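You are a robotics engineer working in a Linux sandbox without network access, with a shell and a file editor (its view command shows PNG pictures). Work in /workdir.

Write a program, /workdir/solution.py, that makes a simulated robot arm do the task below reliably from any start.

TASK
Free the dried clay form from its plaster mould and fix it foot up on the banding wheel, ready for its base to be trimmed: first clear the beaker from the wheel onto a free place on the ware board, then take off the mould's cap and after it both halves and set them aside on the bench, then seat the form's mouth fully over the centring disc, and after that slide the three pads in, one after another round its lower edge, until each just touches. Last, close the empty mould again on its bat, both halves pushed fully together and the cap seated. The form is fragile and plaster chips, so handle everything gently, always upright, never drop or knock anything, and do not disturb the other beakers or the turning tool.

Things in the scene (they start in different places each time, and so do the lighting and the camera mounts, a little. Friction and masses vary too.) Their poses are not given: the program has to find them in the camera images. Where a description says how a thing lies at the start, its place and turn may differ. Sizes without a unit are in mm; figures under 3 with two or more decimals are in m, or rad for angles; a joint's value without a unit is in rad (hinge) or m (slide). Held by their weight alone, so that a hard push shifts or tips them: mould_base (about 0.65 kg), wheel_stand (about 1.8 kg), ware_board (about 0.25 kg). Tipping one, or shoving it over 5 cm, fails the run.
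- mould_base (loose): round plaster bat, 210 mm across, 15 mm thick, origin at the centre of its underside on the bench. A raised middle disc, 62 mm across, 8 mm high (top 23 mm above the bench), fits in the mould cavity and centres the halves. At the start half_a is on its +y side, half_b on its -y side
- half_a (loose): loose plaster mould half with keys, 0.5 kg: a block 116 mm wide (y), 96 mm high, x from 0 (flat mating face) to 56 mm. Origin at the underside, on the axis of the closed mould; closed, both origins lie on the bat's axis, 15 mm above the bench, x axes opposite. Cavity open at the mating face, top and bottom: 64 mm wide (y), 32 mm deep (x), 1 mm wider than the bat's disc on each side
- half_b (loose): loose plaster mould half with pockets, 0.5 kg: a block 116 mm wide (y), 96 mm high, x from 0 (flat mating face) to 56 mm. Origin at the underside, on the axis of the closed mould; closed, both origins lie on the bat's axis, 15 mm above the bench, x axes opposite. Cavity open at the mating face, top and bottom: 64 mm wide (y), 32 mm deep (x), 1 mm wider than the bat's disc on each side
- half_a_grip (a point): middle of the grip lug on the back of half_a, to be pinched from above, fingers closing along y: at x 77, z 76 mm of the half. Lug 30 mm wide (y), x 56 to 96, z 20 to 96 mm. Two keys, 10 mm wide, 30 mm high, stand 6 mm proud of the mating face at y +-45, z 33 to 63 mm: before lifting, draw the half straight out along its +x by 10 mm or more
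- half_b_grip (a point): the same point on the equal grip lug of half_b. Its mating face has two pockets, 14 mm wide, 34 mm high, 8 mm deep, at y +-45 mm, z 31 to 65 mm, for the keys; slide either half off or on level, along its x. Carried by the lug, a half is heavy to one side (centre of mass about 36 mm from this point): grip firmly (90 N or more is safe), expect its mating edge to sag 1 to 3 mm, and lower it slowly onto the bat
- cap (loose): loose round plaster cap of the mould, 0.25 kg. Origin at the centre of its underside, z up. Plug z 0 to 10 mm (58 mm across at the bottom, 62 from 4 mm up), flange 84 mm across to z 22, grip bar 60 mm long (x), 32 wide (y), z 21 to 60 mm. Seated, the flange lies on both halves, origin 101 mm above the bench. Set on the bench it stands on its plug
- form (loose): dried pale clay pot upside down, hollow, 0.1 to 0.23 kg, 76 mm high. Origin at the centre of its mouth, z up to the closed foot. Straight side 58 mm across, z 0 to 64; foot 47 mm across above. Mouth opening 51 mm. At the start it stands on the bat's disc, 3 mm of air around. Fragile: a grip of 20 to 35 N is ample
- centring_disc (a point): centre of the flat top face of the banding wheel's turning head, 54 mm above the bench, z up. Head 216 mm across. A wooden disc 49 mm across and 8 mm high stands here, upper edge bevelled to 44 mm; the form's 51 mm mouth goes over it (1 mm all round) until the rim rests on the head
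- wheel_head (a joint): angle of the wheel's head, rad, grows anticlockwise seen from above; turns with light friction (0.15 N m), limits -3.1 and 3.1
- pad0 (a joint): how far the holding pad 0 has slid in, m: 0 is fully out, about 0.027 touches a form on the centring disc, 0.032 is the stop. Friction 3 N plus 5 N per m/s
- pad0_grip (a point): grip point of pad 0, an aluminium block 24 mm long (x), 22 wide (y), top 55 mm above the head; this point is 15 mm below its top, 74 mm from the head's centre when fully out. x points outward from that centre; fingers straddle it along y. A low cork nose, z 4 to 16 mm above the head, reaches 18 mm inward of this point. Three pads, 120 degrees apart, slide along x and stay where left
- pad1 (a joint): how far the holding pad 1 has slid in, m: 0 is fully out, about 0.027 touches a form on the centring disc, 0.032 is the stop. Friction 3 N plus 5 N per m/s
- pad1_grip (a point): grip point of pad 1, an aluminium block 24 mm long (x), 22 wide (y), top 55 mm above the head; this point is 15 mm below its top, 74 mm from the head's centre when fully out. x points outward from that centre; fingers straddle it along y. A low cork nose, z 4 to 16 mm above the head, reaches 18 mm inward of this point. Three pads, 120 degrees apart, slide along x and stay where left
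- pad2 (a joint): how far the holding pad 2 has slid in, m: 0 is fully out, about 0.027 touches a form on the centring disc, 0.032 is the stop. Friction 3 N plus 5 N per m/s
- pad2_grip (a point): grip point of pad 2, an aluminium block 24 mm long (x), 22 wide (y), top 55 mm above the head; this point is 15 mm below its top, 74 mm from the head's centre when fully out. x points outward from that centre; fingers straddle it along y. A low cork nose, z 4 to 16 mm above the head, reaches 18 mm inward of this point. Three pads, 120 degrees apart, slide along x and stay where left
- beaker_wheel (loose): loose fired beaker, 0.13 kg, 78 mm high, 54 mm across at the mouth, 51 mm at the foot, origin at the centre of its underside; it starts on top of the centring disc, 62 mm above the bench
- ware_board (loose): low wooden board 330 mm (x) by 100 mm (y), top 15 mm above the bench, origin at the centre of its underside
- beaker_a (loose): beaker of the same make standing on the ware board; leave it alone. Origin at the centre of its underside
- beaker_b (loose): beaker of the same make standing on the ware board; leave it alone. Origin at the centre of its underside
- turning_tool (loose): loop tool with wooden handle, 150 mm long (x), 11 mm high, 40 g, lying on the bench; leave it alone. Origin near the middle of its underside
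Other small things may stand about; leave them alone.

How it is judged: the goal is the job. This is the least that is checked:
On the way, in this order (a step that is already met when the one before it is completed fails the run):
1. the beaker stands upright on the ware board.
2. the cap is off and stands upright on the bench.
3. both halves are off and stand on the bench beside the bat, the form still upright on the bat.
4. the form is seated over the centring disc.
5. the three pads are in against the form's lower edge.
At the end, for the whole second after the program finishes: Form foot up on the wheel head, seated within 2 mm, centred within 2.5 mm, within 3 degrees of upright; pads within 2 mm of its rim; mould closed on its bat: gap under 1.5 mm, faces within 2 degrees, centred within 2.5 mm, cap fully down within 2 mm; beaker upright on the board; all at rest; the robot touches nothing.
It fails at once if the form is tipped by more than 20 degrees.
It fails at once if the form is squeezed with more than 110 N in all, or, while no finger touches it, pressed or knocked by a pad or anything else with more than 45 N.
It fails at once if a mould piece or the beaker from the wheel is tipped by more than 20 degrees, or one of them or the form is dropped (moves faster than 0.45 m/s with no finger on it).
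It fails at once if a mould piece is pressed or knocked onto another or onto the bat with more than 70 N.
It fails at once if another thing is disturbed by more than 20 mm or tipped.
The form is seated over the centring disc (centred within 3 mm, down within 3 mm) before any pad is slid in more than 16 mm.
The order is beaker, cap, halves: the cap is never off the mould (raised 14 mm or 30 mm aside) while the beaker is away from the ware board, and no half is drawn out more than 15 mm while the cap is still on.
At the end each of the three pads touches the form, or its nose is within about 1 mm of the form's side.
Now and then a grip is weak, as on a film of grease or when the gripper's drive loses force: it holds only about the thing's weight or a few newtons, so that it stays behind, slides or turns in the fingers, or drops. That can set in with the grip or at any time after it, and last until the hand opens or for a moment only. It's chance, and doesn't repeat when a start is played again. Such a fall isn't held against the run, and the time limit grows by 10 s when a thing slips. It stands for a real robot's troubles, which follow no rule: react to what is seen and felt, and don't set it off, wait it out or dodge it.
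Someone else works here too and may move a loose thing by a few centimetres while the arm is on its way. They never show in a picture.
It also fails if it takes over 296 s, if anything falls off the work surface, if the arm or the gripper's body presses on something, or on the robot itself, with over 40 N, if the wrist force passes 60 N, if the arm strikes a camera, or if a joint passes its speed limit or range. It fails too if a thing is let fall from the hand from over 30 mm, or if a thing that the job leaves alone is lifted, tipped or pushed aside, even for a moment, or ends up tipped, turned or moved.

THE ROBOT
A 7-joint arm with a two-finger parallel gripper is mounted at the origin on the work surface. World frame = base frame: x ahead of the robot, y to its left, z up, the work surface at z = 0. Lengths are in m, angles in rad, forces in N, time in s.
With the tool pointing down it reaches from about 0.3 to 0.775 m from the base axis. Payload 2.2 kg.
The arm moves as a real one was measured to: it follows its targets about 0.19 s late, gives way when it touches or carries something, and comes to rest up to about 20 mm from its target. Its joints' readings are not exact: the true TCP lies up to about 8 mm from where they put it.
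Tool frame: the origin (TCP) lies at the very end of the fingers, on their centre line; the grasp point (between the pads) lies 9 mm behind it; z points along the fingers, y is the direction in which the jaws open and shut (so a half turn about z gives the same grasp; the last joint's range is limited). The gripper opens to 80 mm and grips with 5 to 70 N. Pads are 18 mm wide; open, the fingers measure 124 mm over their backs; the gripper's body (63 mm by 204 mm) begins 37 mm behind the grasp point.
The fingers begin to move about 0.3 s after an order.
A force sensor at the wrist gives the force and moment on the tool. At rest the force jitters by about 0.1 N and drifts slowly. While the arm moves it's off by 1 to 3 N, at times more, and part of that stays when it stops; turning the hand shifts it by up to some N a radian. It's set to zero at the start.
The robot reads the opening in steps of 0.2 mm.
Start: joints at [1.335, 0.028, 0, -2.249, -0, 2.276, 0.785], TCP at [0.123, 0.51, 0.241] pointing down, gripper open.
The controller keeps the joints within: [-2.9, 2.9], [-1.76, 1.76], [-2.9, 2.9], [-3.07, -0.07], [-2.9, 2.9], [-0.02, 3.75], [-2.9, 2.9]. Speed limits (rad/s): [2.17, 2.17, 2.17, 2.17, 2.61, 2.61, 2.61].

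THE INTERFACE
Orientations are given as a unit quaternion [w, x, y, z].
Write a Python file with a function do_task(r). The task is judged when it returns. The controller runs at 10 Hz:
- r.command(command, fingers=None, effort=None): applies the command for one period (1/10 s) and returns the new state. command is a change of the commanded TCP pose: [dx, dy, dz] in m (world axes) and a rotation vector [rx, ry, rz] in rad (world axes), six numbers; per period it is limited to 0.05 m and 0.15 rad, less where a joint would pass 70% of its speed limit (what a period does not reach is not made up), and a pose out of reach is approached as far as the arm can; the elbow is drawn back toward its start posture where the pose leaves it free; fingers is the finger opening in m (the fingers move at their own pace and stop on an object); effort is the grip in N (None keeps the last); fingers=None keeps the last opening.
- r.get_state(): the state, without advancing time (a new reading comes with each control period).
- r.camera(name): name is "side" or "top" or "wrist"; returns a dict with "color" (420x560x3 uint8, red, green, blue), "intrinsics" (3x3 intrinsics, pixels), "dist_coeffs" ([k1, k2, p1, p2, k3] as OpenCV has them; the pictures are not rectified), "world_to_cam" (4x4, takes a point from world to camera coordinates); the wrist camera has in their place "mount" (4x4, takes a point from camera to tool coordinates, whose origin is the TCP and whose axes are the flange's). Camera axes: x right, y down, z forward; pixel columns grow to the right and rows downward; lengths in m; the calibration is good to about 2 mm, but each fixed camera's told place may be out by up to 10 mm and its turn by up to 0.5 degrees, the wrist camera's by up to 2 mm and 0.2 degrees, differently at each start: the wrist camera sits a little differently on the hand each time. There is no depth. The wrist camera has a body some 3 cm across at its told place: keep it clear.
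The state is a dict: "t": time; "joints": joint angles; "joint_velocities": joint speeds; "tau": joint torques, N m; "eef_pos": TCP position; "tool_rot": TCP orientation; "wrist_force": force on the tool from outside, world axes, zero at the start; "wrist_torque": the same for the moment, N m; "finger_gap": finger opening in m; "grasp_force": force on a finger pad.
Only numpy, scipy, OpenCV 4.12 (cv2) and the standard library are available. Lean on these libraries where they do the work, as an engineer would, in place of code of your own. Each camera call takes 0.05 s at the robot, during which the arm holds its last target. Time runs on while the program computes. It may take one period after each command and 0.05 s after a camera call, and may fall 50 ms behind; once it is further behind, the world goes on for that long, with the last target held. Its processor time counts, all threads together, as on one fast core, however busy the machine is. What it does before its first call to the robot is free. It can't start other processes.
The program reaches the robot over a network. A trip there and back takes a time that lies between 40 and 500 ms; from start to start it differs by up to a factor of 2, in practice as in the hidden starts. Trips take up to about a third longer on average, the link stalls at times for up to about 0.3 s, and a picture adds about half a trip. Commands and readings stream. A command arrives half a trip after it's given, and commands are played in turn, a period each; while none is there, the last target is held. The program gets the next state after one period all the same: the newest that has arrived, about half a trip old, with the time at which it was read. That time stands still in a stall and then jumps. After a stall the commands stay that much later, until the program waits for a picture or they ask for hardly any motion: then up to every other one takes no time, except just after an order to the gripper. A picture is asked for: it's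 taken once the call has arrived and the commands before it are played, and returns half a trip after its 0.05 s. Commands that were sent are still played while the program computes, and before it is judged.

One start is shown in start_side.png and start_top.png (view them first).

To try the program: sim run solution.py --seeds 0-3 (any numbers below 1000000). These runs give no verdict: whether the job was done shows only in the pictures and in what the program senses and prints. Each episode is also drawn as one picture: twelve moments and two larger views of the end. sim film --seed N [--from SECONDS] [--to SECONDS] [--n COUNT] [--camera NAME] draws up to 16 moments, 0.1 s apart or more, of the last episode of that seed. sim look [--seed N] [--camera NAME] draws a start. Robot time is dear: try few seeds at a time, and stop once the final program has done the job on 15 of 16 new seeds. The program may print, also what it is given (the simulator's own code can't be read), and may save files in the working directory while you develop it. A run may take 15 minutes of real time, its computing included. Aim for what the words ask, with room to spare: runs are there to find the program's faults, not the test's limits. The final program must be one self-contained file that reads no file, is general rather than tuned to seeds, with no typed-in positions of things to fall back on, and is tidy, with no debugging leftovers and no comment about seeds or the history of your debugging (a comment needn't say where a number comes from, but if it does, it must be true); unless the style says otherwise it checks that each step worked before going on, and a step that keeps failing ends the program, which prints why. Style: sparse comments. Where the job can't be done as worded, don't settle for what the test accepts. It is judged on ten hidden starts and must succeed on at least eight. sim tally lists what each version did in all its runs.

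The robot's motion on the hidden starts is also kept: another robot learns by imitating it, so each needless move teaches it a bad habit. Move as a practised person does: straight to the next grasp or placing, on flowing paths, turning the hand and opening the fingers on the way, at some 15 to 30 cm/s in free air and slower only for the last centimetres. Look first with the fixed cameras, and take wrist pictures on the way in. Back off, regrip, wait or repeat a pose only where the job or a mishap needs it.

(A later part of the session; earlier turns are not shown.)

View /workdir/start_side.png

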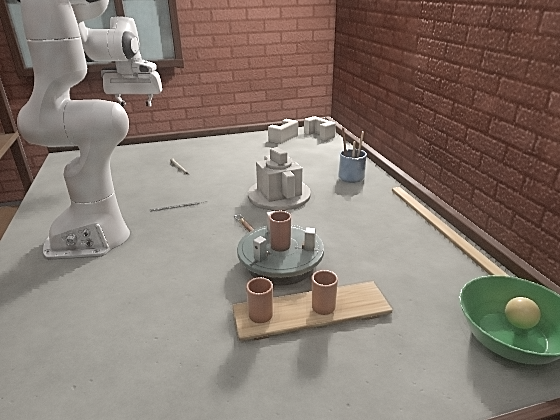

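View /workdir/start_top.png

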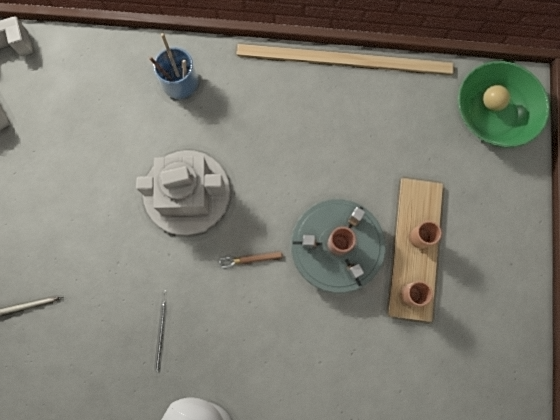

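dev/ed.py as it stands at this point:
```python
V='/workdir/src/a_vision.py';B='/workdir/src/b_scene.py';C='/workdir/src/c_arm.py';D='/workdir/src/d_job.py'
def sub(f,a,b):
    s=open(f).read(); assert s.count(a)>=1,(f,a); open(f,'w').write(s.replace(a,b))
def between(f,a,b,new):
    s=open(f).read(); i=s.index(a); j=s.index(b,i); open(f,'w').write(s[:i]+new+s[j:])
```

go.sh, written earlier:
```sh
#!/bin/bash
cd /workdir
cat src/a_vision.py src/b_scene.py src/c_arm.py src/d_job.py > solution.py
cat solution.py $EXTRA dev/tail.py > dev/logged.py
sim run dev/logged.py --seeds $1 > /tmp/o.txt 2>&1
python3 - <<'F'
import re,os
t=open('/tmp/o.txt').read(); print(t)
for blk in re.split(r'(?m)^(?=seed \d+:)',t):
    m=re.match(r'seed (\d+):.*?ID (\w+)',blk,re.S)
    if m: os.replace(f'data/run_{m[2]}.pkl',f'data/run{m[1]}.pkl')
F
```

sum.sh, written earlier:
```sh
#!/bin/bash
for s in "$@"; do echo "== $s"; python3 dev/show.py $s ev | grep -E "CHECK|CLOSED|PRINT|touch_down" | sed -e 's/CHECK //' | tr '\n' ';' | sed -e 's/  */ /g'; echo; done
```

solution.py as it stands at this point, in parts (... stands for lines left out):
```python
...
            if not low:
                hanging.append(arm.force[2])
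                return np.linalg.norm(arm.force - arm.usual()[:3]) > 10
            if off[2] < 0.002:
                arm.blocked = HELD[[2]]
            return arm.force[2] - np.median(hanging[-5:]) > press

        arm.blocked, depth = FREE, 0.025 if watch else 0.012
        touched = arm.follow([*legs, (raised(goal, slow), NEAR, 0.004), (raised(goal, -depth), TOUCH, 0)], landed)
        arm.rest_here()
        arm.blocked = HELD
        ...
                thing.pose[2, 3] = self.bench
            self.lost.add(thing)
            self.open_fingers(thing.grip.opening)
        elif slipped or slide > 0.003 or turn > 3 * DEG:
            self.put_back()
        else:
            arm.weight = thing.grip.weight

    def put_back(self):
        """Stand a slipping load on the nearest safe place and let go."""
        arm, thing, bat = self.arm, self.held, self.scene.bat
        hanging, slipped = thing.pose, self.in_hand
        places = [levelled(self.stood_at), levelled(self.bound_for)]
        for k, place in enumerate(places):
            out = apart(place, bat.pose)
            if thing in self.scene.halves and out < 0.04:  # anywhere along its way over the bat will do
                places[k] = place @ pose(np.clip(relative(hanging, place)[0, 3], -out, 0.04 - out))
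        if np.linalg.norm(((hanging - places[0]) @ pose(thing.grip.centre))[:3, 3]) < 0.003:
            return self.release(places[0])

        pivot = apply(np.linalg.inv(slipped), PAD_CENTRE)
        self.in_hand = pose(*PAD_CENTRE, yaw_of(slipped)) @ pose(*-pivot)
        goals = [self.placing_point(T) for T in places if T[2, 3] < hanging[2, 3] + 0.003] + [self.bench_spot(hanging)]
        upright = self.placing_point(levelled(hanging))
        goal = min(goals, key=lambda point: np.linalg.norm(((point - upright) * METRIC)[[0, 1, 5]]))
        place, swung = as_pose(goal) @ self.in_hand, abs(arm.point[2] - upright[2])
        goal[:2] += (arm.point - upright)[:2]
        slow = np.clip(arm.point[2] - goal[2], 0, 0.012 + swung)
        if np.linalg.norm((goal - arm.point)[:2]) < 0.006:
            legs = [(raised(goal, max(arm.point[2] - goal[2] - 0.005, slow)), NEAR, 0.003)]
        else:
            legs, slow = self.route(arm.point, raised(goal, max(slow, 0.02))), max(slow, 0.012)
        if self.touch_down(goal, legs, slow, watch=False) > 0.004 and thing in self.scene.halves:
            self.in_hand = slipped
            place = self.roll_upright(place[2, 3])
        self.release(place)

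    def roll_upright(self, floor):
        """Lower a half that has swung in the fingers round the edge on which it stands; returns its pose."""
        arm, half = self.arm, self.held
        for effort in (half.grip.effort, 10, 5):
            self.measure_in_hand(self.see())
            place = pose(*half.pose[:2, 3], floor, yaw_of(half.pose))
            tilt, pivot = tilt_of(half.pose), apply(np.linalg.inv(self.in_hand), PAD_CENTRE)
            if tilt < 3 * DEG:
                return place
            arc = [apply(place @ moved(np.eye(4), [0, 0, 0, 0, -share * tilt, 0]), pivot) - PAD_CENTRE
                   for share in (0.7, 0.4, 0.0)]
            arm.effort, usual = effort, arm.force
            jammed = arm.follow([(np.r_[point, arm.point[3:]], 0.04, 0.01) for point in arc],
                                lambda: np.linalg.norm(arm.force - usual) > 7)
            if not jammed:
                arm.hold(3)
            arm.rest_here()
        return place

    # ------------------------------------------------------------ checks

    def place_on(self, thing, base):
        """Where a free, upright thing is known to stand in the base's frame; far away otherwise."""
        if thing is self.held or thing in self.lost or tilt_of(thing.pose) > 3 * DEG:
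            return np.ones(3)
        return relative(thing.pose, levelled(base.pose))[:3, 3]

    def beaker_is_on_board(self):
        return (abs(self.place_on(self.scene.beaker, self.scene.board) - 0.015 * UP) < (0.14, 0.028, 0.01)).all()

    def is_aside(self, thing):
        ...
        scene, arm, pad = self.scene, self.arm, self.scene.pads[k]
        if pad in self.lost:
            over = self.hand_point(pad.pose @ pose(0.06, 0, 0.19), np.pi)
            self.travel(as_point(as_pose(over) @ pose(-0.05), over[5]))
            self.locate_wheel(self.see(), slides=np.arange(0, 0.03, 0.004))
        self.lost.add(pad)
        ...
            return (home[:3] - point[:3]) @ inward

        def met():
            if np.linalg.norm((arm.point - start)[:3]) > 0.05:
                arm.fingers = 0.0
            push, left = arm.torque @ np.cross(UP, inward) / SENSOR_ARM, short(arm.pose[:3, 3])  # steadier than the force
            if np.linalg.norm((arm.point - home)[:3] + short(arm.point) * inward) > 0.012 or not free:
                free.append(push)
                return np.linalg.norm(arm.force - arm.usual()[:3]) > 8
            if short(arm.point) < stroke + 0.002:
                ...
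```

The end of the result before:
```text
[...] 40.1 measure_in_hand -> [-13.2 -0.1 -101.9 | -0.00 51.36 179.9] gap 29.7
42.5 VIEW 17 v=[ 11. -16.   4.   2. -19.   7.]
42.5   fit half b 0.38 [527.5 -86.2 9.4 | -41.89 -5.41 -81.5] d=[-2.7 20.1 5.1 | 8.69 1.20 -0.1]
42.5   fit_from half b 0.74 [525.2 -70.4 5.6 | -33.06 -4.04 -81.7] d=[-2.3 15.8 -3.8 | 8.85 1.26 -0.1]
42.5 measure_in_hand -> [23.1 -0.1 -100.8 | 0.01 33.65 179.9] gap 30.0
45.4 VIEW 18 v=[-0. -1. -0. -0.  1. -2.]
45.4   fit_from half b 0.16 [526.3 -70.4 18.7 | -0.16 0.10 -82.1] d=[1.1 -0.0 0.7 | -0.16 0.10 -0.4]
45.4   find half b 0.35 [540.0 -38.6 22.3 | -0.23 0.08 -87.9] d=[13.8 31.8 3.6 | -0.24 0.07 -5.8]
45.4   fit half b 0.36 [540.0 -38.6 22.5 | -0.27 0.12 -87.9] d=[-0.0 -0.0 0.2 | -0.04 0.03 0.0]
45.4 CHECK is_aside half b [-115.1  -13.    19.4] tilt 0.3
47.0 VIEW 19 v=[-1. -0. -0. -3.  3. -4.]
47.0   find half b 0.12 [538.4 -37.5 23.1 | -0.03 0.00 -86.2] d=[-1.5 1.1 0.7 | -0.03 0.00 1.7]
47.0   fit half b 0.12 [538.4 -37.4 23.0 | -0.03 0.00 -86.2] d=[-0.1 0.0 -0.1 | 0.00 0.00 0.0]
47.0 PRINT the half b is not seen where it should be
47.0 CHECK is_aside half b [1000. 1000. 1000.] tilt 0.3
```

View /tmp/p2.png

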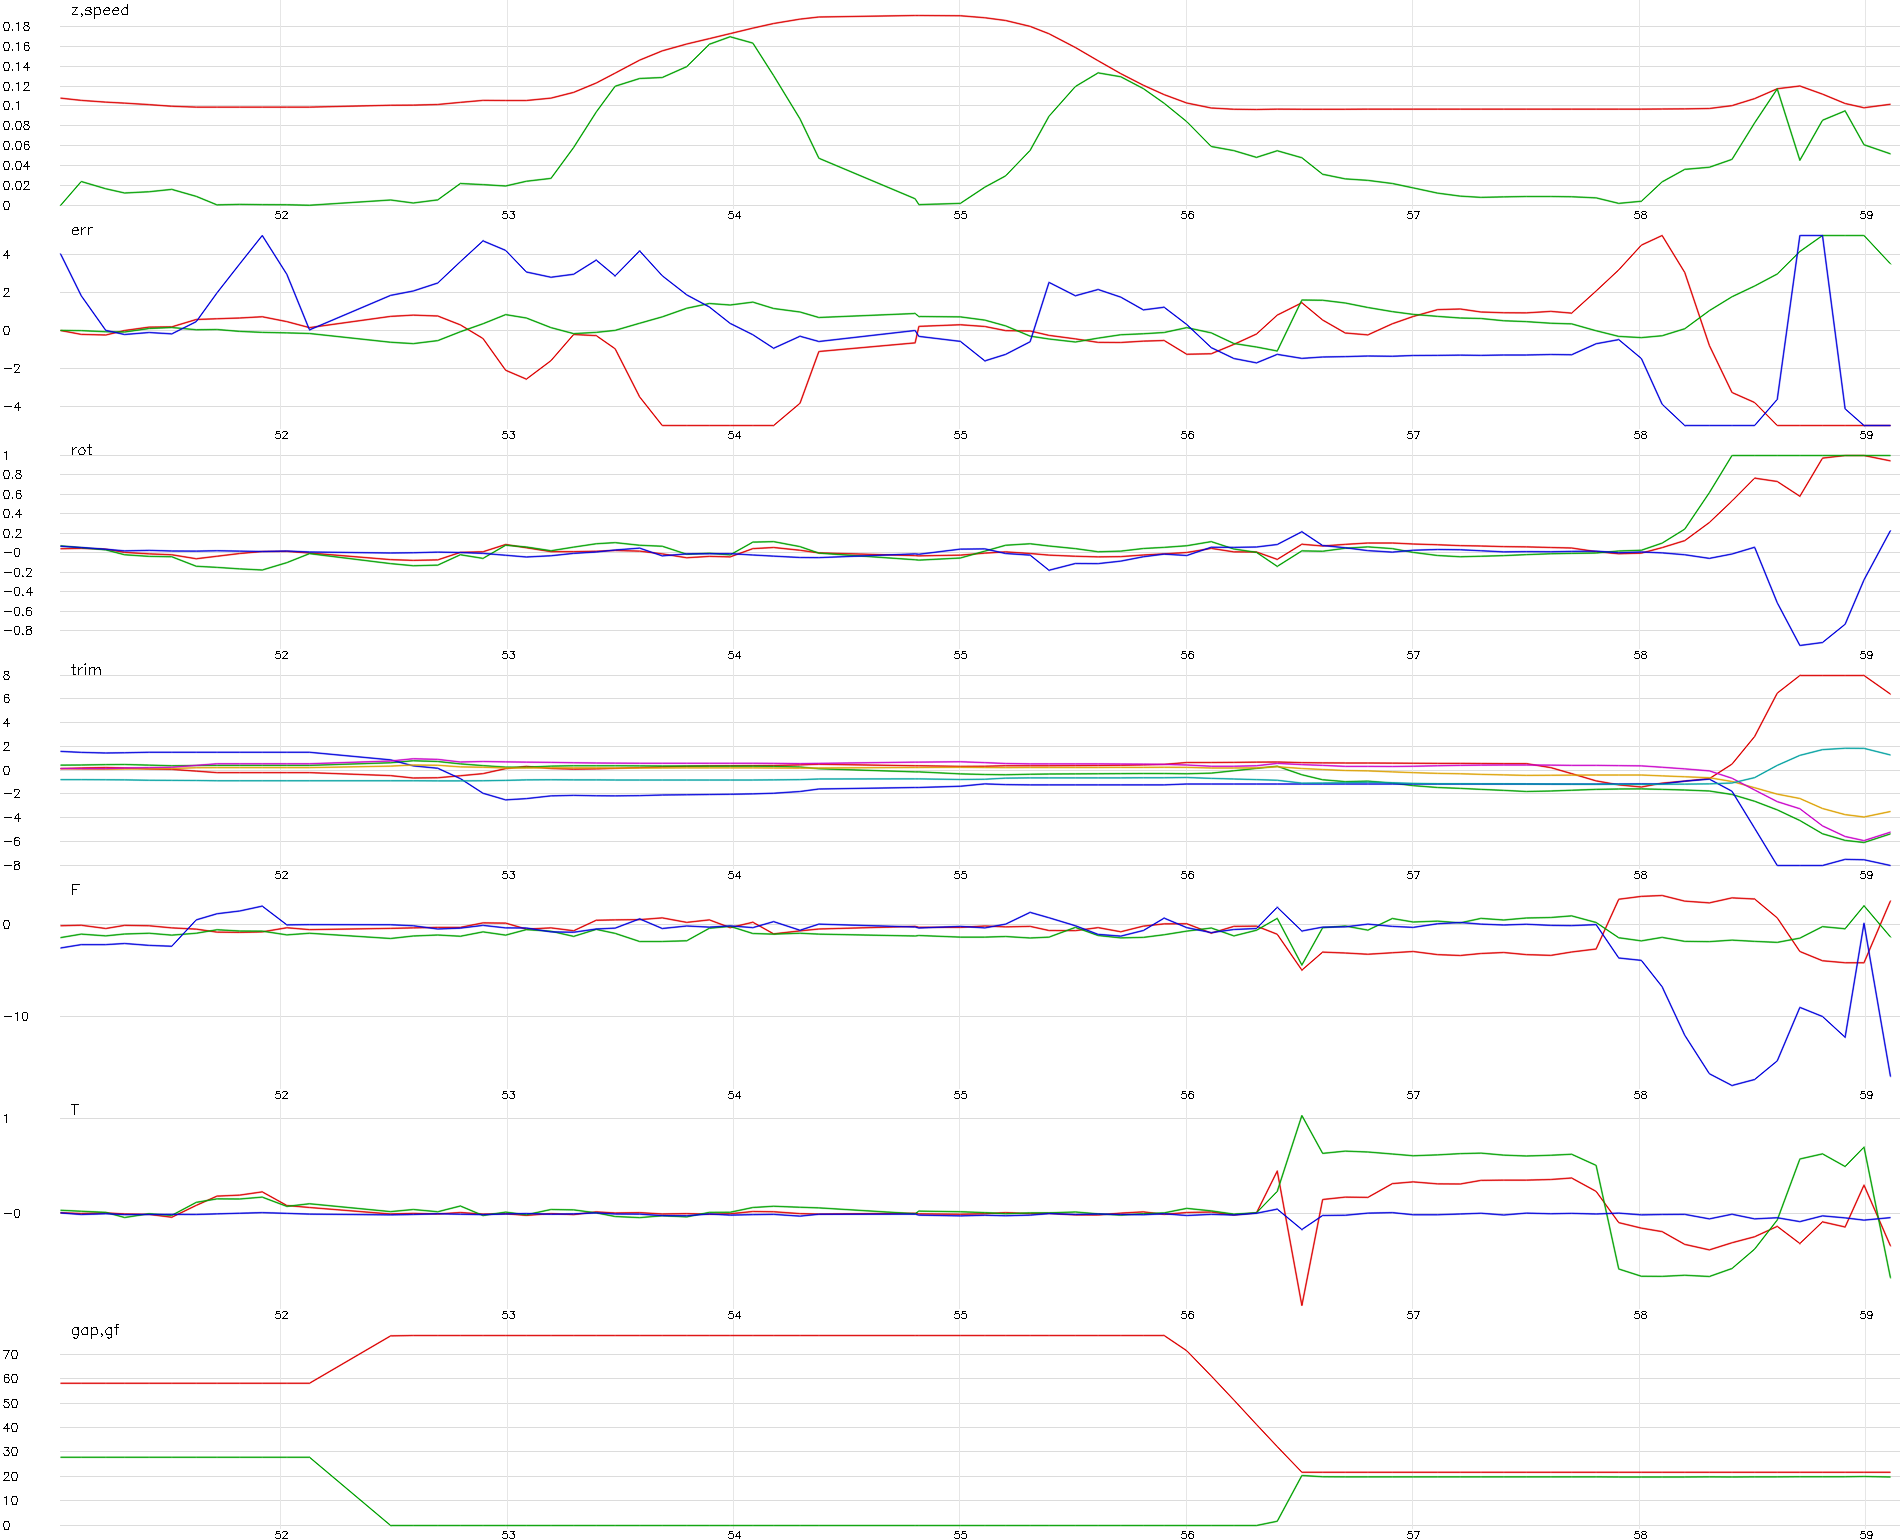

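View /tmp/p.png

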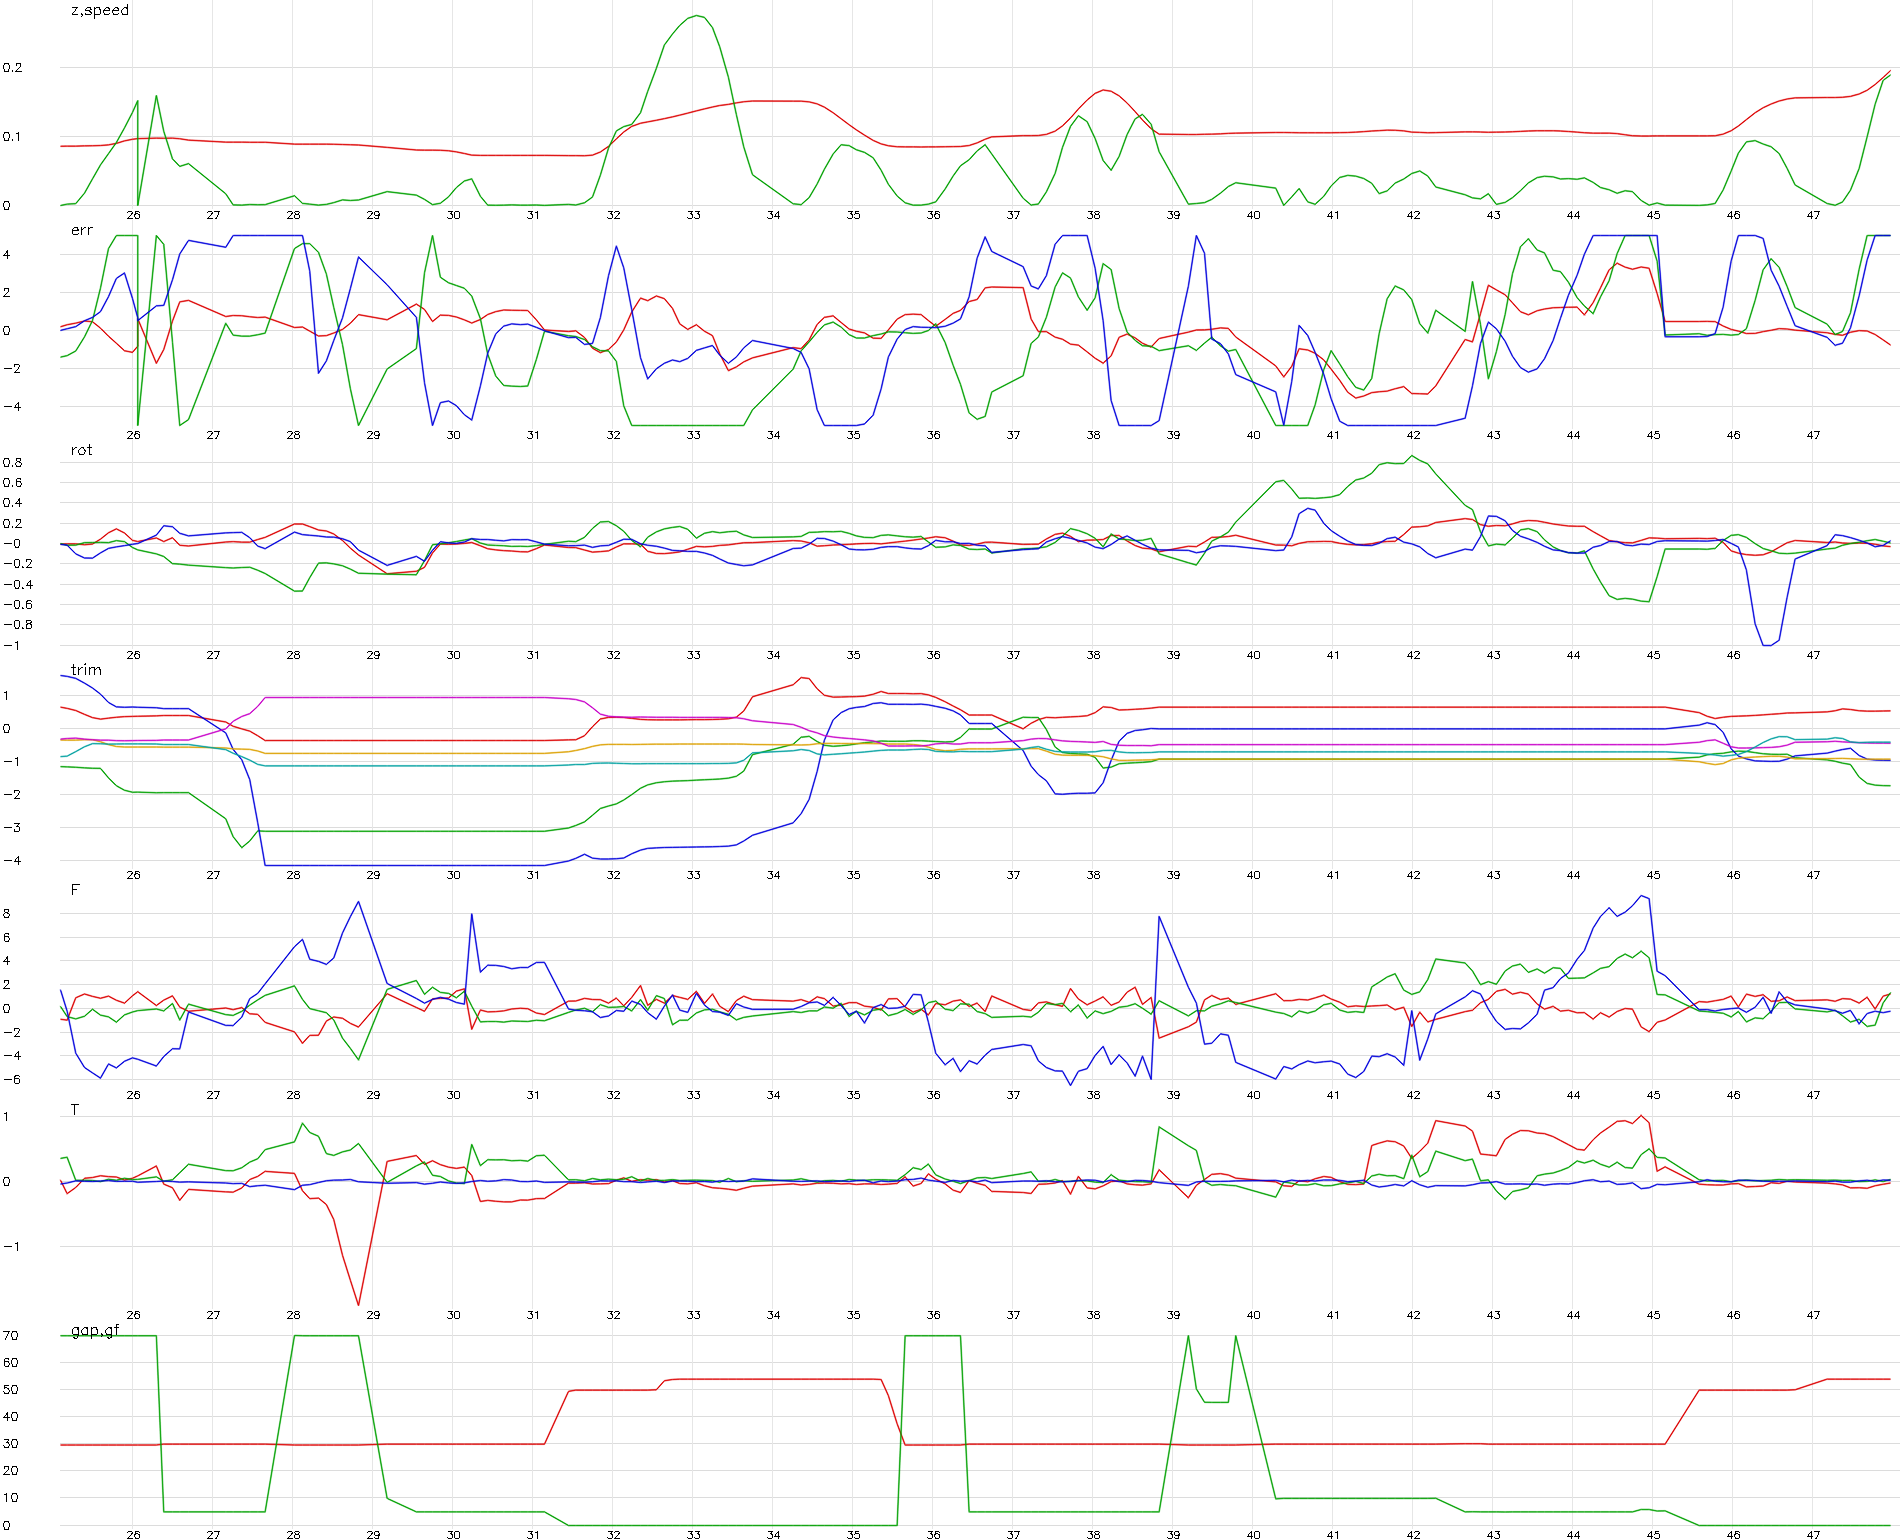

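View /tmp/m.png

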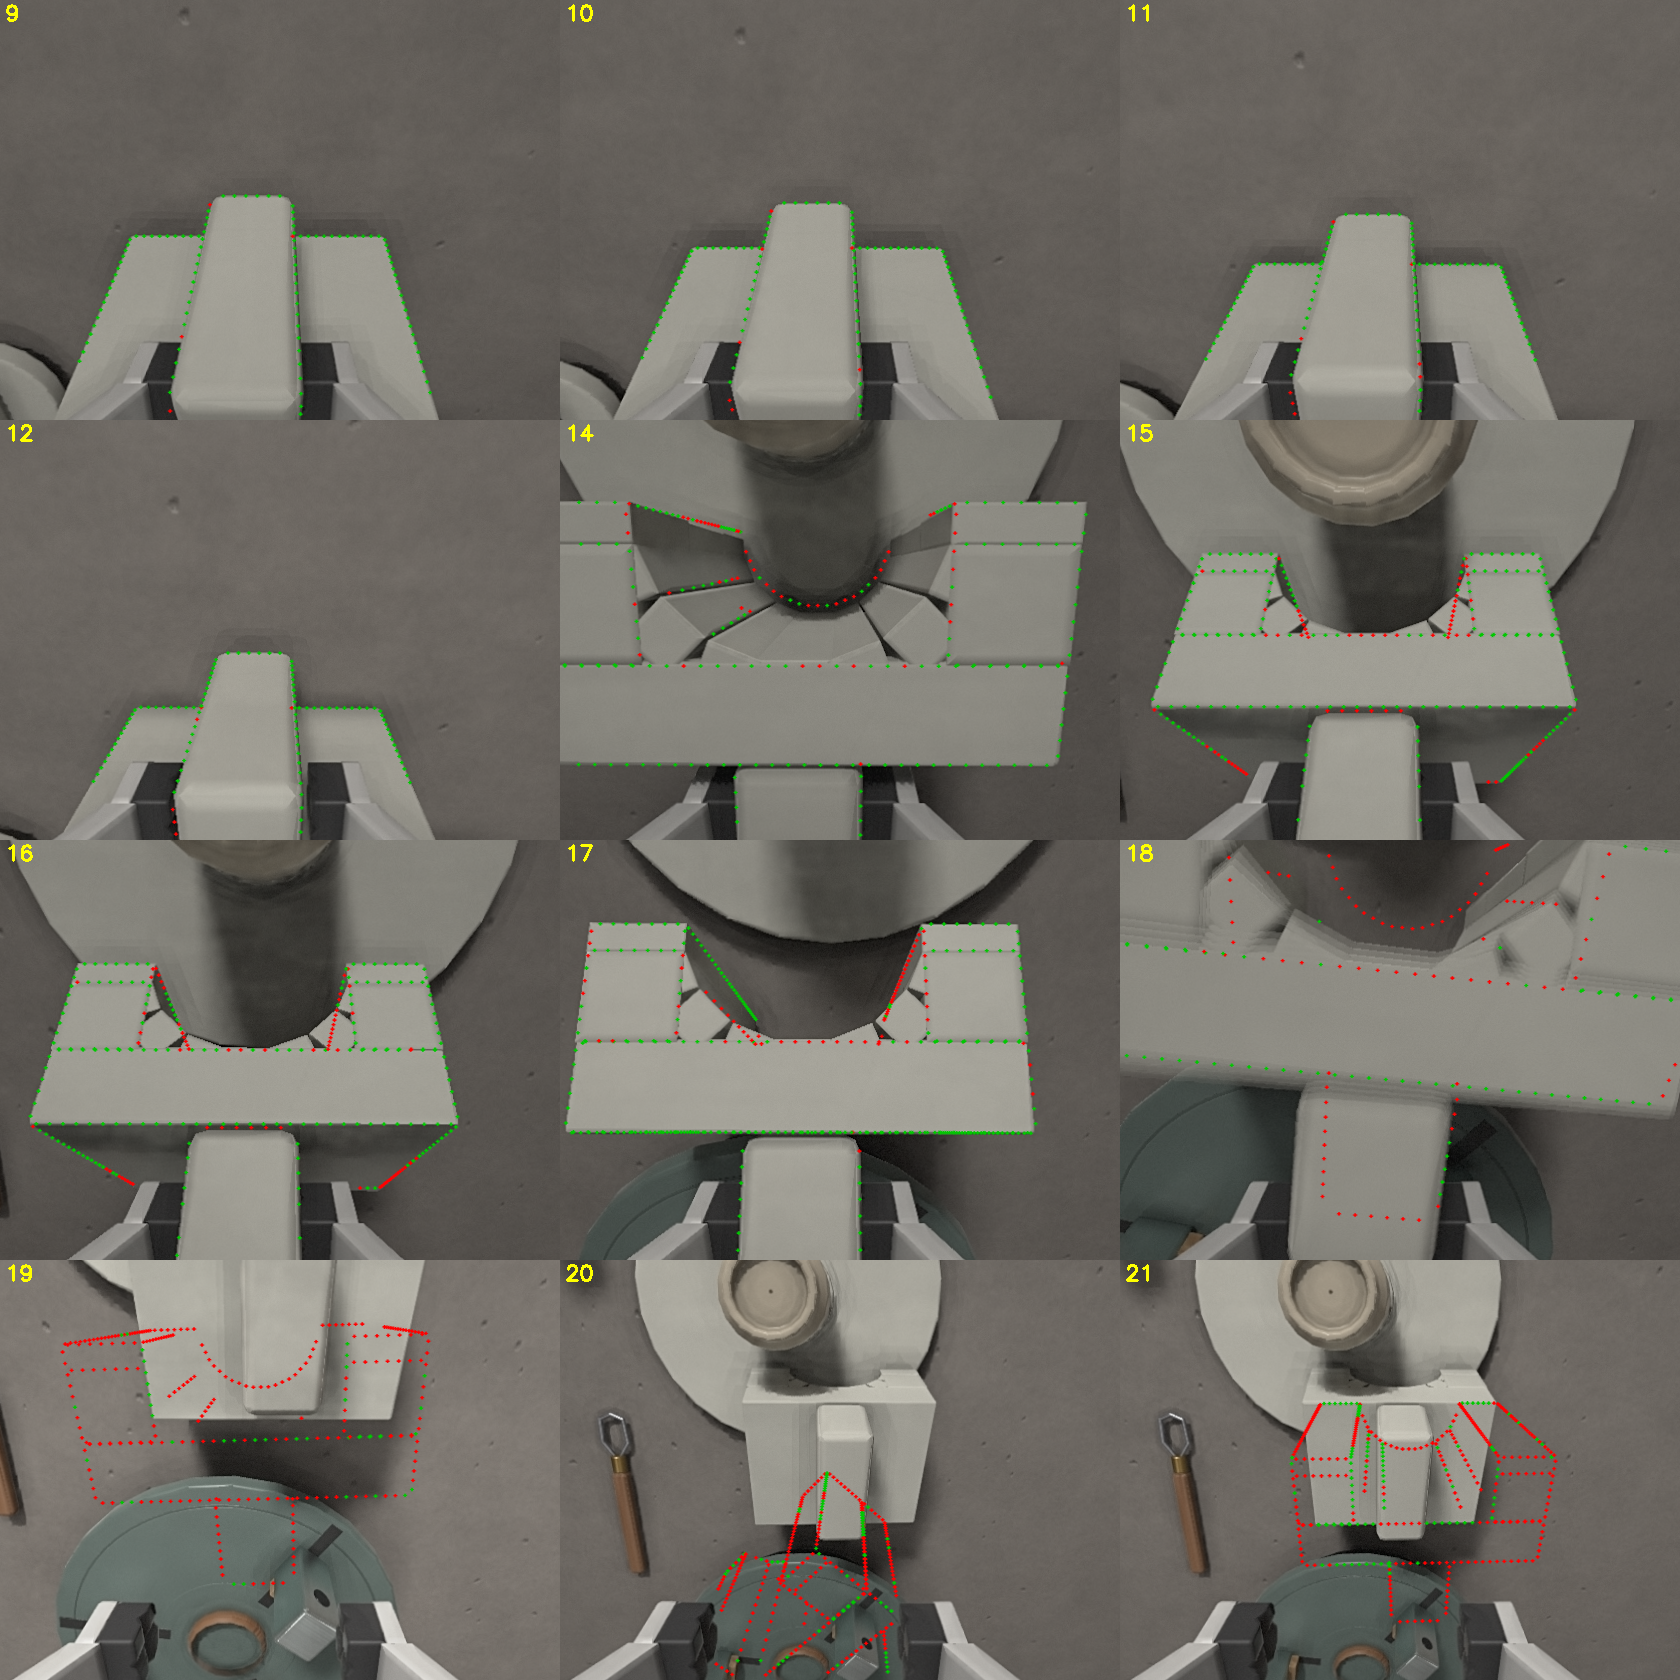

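```bash
cd /workdir && python3 - <<'E'
import sys; sys.path.insert(0,'dev')
from ed import *
between(D,"        elif slipped or slide > 0.003","    # ------------------------------------------------------------ checks",'''        elif slipped or slide > 0.003 or turn > 3 * DEG:
            arm.blocked, arm.weight = HELD, np.clip(-arm.force[2], 0, thing.grip.weight)
            if thing in self.scene.halves:
                self.lay_half_down()
            else:
                self.put_down()
        else:
            arm.weight = thing.grip.weight

    def put_down(self):
        """Stand a slipping load on the nearest safe place and let go."""
        arm, hanging = self.arm, self.held.pose
        if np.linalg.norm((hanging - self.stood_at)[:3, 3]) < 0.003:
            return self.release(self.stood_at)
        goals = [self.placing_point(levelled(T)) for T in (self.stood_at, self.bound_for)
                 if T[2, 3] < hanging[2, 3] + 0.003] + [self.bench_spot(hanging)]
        goal = min(goals, key=lambda point: np.linalg.norm(((point - arm.point) * METRIC)[[0, 1, 5]]))
        height = max(arm.point[2] - goal[2], 0)
        if np.linalg.norm((goal - arm.point)[:2]) < 0.006:
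            legs = [(raised(goal, height), NEAR, 0.01)]
        else:
            legs, height = self.route(arm.point, raised(goal, 0.025)), 0.025
        self.touch_down(goal, legs, min(height, 0.014), watch=False)
        self.release(as_pose(goal) @ self.in_hand)

    def lay_half_down(self):
        """A slipping half swings in the fingers: never raise it, but stand it on its edge and roll it flat."""
        arm, half, bat = self.arm, self.held, self.scene.bat
        over_bat = apart(half.pose, bat.pose) < 0.095 and half.pose[2, 3] > self.bench + 0.011
        height, shift = half.pose[2, 3] - self.bench - 0.015 * over_bat, np.zeros(2)

        def pivot():
            return apply(np.linalg.inv(self.in_hand), PAD_CENTRE)

        def push_through(positions):
            arm.follow([(np.r_[position, arm.point[3:]], 0.05, 0.01) for position in positions],
                       lambda: np.linalg.norm(arm.force) > 12)
            arm.hold(3)
            arm.rest_here()
            self.measure_in_hand(self.see())

        if not over_bat and apart(half.pose, self.stood_at) > 0.03:
            swung, self.in_hand = self.in_hand, pose(*PAD_CENTRE, yaw_of(self.in_hand)) @ pose(*-pivot())
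            shift = (as_pose(self.bench_spot(half.pose)) @ self.in_hand - half.pose)[:2, 3]
            self.in_hand = swung
        if height > 0.003 or np.linalg.norm(shift) > 0.003:
            above = arm.point + np.r_[shift, 0, 0, 0, 0]
            self.touch_down(raised(above, -height), [(above, NEAR, 0.01)], np.clip(height, 0, 0.012), watch=False)
            self.measure_in_hand(self.see())
        for effort in (10, 5, 5):
            tilt = tilt_of(half.pose)
            if tilt > 3 * DEG:
                if arm.state["grasp_force"] > 0.55 * half.grip.effort or effort < 10:
                    arm.effort = effort
                arm.weight = 0.0
                push_through([apply(levelled(half.pose) @ moved(np.eye(4), [0, 0, 0, 0, -share * tilt, 0]), pivot())
                              - PAD_CENTRE for share in (0.7, 0.4, 0.0)])
        if over_bat and apart(half.pose, bat.pose) > 0.045:
            safe = pose(*bat.pose[:2, 3], half.pose[2, 3], yaw_of(half.pose)) @ pose(0.035)
            push_through([arm.point[:3] + (safe - half.pose)[:3, 3]])
        self.release()

''')
sub(D,"        arm.blocked, depth = FREE, 0.025 if watch else 0.012\n","        arm.blocked, depth = (FREE, 0.025) if watch else (HELD, 0.012)\n")
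sub(D,'''            if off[2] < 0.002:
                arm.blocked''','''            if watch and off[2] < 0.002:
                arm.blocked''')
sub(D,'''            if np.linalg.norm((arm.point - start)[:3]) > 0.05:
                arm.fingers = 0.0
''','''            if np.linalg.norm((arm.point - start)[:3]) > 0.025:
                arm.fingers = 0.0
''')
sub(D,'''            if np.linalg.norm((arm.point - home)[:3] + short(arm.point) * inward) > 0.012 or not free:
''','''            aside = np.linalg.norm((arm.point - home)[:3] + short(arm.point) * inward)
            if aside > 0.012 or short(arm.point) < -0.02 or not free:
''')
sub(D,"self.travel(as_point(as_pose(over) @ pose(-0.05), over[5]))","self.travel(as_point(as_pose(over) @ pose(-0.05), over[5]), 0.0)")
# injection keeps the weak grip until the hand opens
open('dev/inj_drop.py','w').write('''

_wg, _done, _weak = Job.watch_gap, {}, [0]
def _gap(j):
    t = j.held; a = j.arm; key = (t.name, bool(j.scene.form.pose[2, 3] > .045 and t is not j.scene.form))
    far = apart(a.pose @ j.in_hand, j.stood_at)
    when = far > WHEN.get(key, 9)
    if when and key not in _done:
        _done[key] = a.state['t']; print('INJECT', key); _weak[0] = 1e9 if key not in BRIEF else a.state['t'] + .1
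    _wg(j)
Job.watch_gap = _gap
_st0 = Arm.step
def _st(a, p, q):
    if a.fingers: _weak[0] = 0
    e = a.effort
    if a.state['t'] < _weak[0]: a.effort = 5
    _st0(a, p, q); a.effort = e
Arm.step = _st
WHEN = {('half a', False): .02, ('half b', False): .03, ('form', False): .1, ('half a', True): .02, ('half b', True): .06, ('cap', True): .1}
BRIEF = [('half a', False)]
''')
E
EXTRA=dev/inj_move.py dev/go.sh 7 | grep -v drawn; EXTRA=dev/inj_drop.py dev/go.sh 8 | grep -v drawn; dev/sum.sh 7 8
```

```text
seed 7: ran (115.62 s, 4.49 s of it while the program computed)
  peaks (forces smoothed over 0.04 s; joint_speed as a share of its limit): {'wrist_N': 5.91, 'joint_speed': 0.49}
  printed:
    0.0 INJECT shift wheel [-0.035 -0.003]
    8.3 INJECT shift ware board [ 0.033 -0.011]
    13.6 INJECT shift bat [0.022 0.028]
    39.2 INJECT shift bat [ 0.033 -0.011]
    44.8 INJECT shift wheel [-0.013  0.032]
    56.2 INJECT pad doubt
    67.9 INJECT pad doubt
    71.8 INJECT shift half a [ 0.016 -0.031]
    79.2 INJECT shift bat [-0.029  0.019]
    85.5 INJECT shift half b [-0.033 -0.011]
    91.6 INJECT shift bat [0.034 0.006]
    98.7 INJECT shift cap [-0.034 -0.008]
    104.4 INJECT shift bat [-0.017  0.031]
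    job time 110.9
    FINAL gap 0.4 lat 2.0 ang -1.0 off a 1.9 b 0.7 cap dz -0.4
    AUDIT form off 0.6 dz -0.1 tilt 0.4 pad gaps [0.0, 0.5, -0.4]
    ID 02ff15
1 run

seed 8: ran (134.84 s, 4.32 s of it while the program computed)
  peaks (forces smoothed over 0.04 s; joint_speed as a share of its limit): {'wrist_N': 6.8, 'joint_speed': 0.43}
  printed:
    25.6 INJECT ('half a', False)
    26.1 the grip on the half a has gone weak
    34.1 INJECT ('half b', False)
    34.6 the grip on the half b has gone weak
    45.7 INJECT ('form', False)
    46.2 the grip on the form has gone weak
    76.9 INJECT ('half a', True)
    77.4 the grip on the half a has gone weak
    97.2 the grip on the half b has gone weak
    102.3 INJECT ('half b', True)
    102.8 the grip on the half b has gone weak
    126.0 INJECT ('cap', True)
    126.5 the grip on the cap has gone weak
    job time 130.8
    FINAL gap 0.2 lat 0.6 ang -0.7 off a 1.5 b 1.3 cap dz -0.9
    AUDIT form off 0.9 dz 0.7 tilt 0.6 pad gaps [-0.1, 1.2, 0.7]
    ID 4ed7ab
1 run

== 7
0.0 is_aside beaker [-461.1 -13.7 62. ] tilt 0.0;0.0 PRINT INJECT shift wheel [-0.035 -0.003];8.3 PRINT INJECT shift ware board [ 0.033 -0.011];12.8 touch_down -> 4.1 mm;13.6 beaker_is_on_board beaker [124.7 7.4 18.7] tilt 0.3;13.6 is_aside cap [ -0.7 2.1 101. ] tilt 0.0;13.6 PRINT INJECT shift bat [0.022 0.028];23.8 touch_down -> -2.2 mm;24.4 is_aside cap [104.1 148.6 -0.8] tilt 0.2;24.4 is_aside half a [ 0.5 0.8 15. ] tilt 0.0;30.8 touch_down -> -0.1 mm;31.4 is_aside half a [137. 2.7 1.8] tilt 0.2;31.4 is_aside half b [-0.4 -0.1 15. ] tilt 0.6;38.6 touch_down -> 0.6 mm;39.2 is_aside half b [-214.2 -38.5 0.6] tilt 0.5;39.2 is_aside form [ 0.6 0.3 23. ] tilt 0.3;39.2 PRINT INJECT shift bat [ 0.033 -0.011];44.8 PRINT INJECT shift wheel [-0.013 0.032];52.1 touch_down -> 1.7 mm;52.7 form_is_seated form [ 0.1 -0. 55.6] tilt 0.5;56.2 pad 1 from 3.0: short -1.5 lat 1.1 z 0.1;56.2 PRINT INJECT pad doubt;59.8 pad 1 from 3.0: short 0.5 lat 0.6 z 0.6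;64.2 pad 0 from 1.5: short -3.3 lat 0.8 z -1.3;67.9 pad 2 from 1.7: short 3.1 lat 0.7 z -1.7;67.9 PRINT INJECT pad doubt;71.8 pad 2 from 1.7: short -0.1 lat 0.0 z -0.4;71.8 is_aside half a [136.2 -12.8 1.6] tilt 0.2;71.8 PRINT INJECT shift half a [ 0.016 -0.031];79.2 PRINT INJECT shift bat [-0.029 0.019];82.9 touch_down -> 0.8 mm;85.5 is_aside half b [-217.4 -12.2 0.5] tilt 0.5;85.5 PRINT INJECT shift half b [-0.033 -0.011];91.6 PRINT INJECT shift bat [0.034 0.006];95.5 touch_down -> 0.4 mm;98.7 CLOSED? gap 0.0 lat 1.2 ang -0.1 a [ 0.1 -0.6 15. ] b [ 0.2 0.6 15.1];98.7 CLOSED? gap 0.0 lat 1.2 ang -0.1 a [ 0.1 -0.6 15. ] b [ 0.2 0.6 15.1];98.7 is_aside cap [114.9 134.4 -0.9] tilt 0.2;98.7 PRINT INJECT shift cap [-0.034 -0.008];104.4 PRINT INJECT shift bat [-0.017 0.031];108.7 touch_down -> 0.9 mm;109.3 cap_is_seated cap [ 0.7 -1.2 100.5] tilt 0.2;109.3 CLOSED? gap 0.3 lat 1.6 ang -0.7 a [ 0.8 -1.3 15.1] b [ 0.6 0.4 15.1];109.3 cap_is_seated cap [ 0.7 -1.2 100.5] tilt 0.2;110.9 CLOSED? gap 0.4 lat 2.0 ang -1.0 a [ 0.9 -1.7 15. ] b [ 0.6 0.4 15.1];110.9 cap_is_seated cap [ 0.7 -1.2 100.6] tilt 0.2;
== 8
11.3 touch_down -> 2.1 mm;12.0 beaker_is_on_board beaker [ 9.4 -0.3 18.1] tilt 0.2;20.3 touch_down -> -2.4 mm;21.0 is_aside cap [114.1 146.6 -1. ] tilt 0.3;25.6 PRINT INJECT ('half a', False);26.1 PRINT the grip on the half a has gone weak;28.9 is_aside half a [ 1.323e+02 -3.300e+00 1.000e-01] tilt 0.4;28.9 is_aside half a [ 1.323e+02 -3.300e+00 1.000e-01] tilt 0.4;34.1 PRINT INJECT ('half b', False);34.6 PRINT the grip on the half b has gone weak;36.8 touch_down -> 14.3 mm;39.8 is_aside half b [-119.4 -178.1 0.8] tilt 0.7;39.8 is_aside half b [-119.4 -178.1 0.8] tilt 0.7;45.7 PRINT INJECT ('form', False);46.2 PRINT the grip on the form has gone weak;49.3 touch_down -> -1.2 mm;49.9 form_is_seated form [130. 287. 0.] tilt 0.4;58.8 touch_down -> 1.9 mm;59.4 form_is_seated form [-0.6 -0.6 55.7] tilt 0.4;62.9 pad 1 from 0.6: short -1.7 lat 0.7 z -1.2;66.7 pad 0 from 1.0: short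 0.2 lat 0.2 z -0.8;70.5 pad 2 from -0.2: short 2.0 lat -0.5 z -1.8;76.9 PRINT INJECT ('half a', True);77.4 PRINT the grip on the half a has gone weak;89.5 touch_down -> -0.6 mm;97.2 PRINT the grip on the half b has gone weak;98.1 CLOSED? gap 117.3 lat -178.2 ang 0.2 a [-2.3 0.4 15. ] b [-120.8 -176.9 0.8];102.3 PRINT INJECT ('half b', True);102.8 PRINT the grip on the half b has gone weak;105.4 touch_down -> 11.2 mm;109.5 CLOSED? gap 157.1 lat -178.4 ang 0.1 a [-2.3 0.4 15. ] b [-160.7 -176.8 1.6];116.4 touch_down -> 0.1 mm;120.2 CLOSED? gap -0.0 lat -0.1 ang -0.9 a [ 0.9 0.3 15. ] b [ 0.9 0.2 15.3];120.2 CLOSED? gap -0.0 lat -0.1 ang -0.9 a [ 0.9 0.3 15. ] b [ 0.9 0.2 15.3];126.0 PRINT INJECT ('cap', True);126.5 PRINT the grip on the cap has gone weak;128.5 touch_down -> -0.4 mm;129.1 cap_is_seated cap [ 1.6 0.2 100. ] tilt 0.3;129.1 cap_is_seated cap [ 1.6 0.2 100. ] tilt 0.3;129.1 CLOSED? gap 0.2 lat -0.0 ang -1.0 a [ 1.1 0.3 15.1] b [ 0.9 0.3 15.3];129.1 cap_is_seated cap [ 1.6 0.2 100. ] tilt 0.3;130.8 CLOSED? gap 0.2 lat 0.6 ang -0.7 a [ 1.5 -0.3 15. ] b [ 1.2 0.3 15.1];130.8 cap_is_seated cap [ 2. -0. 100.1] tilt 0.4;
```

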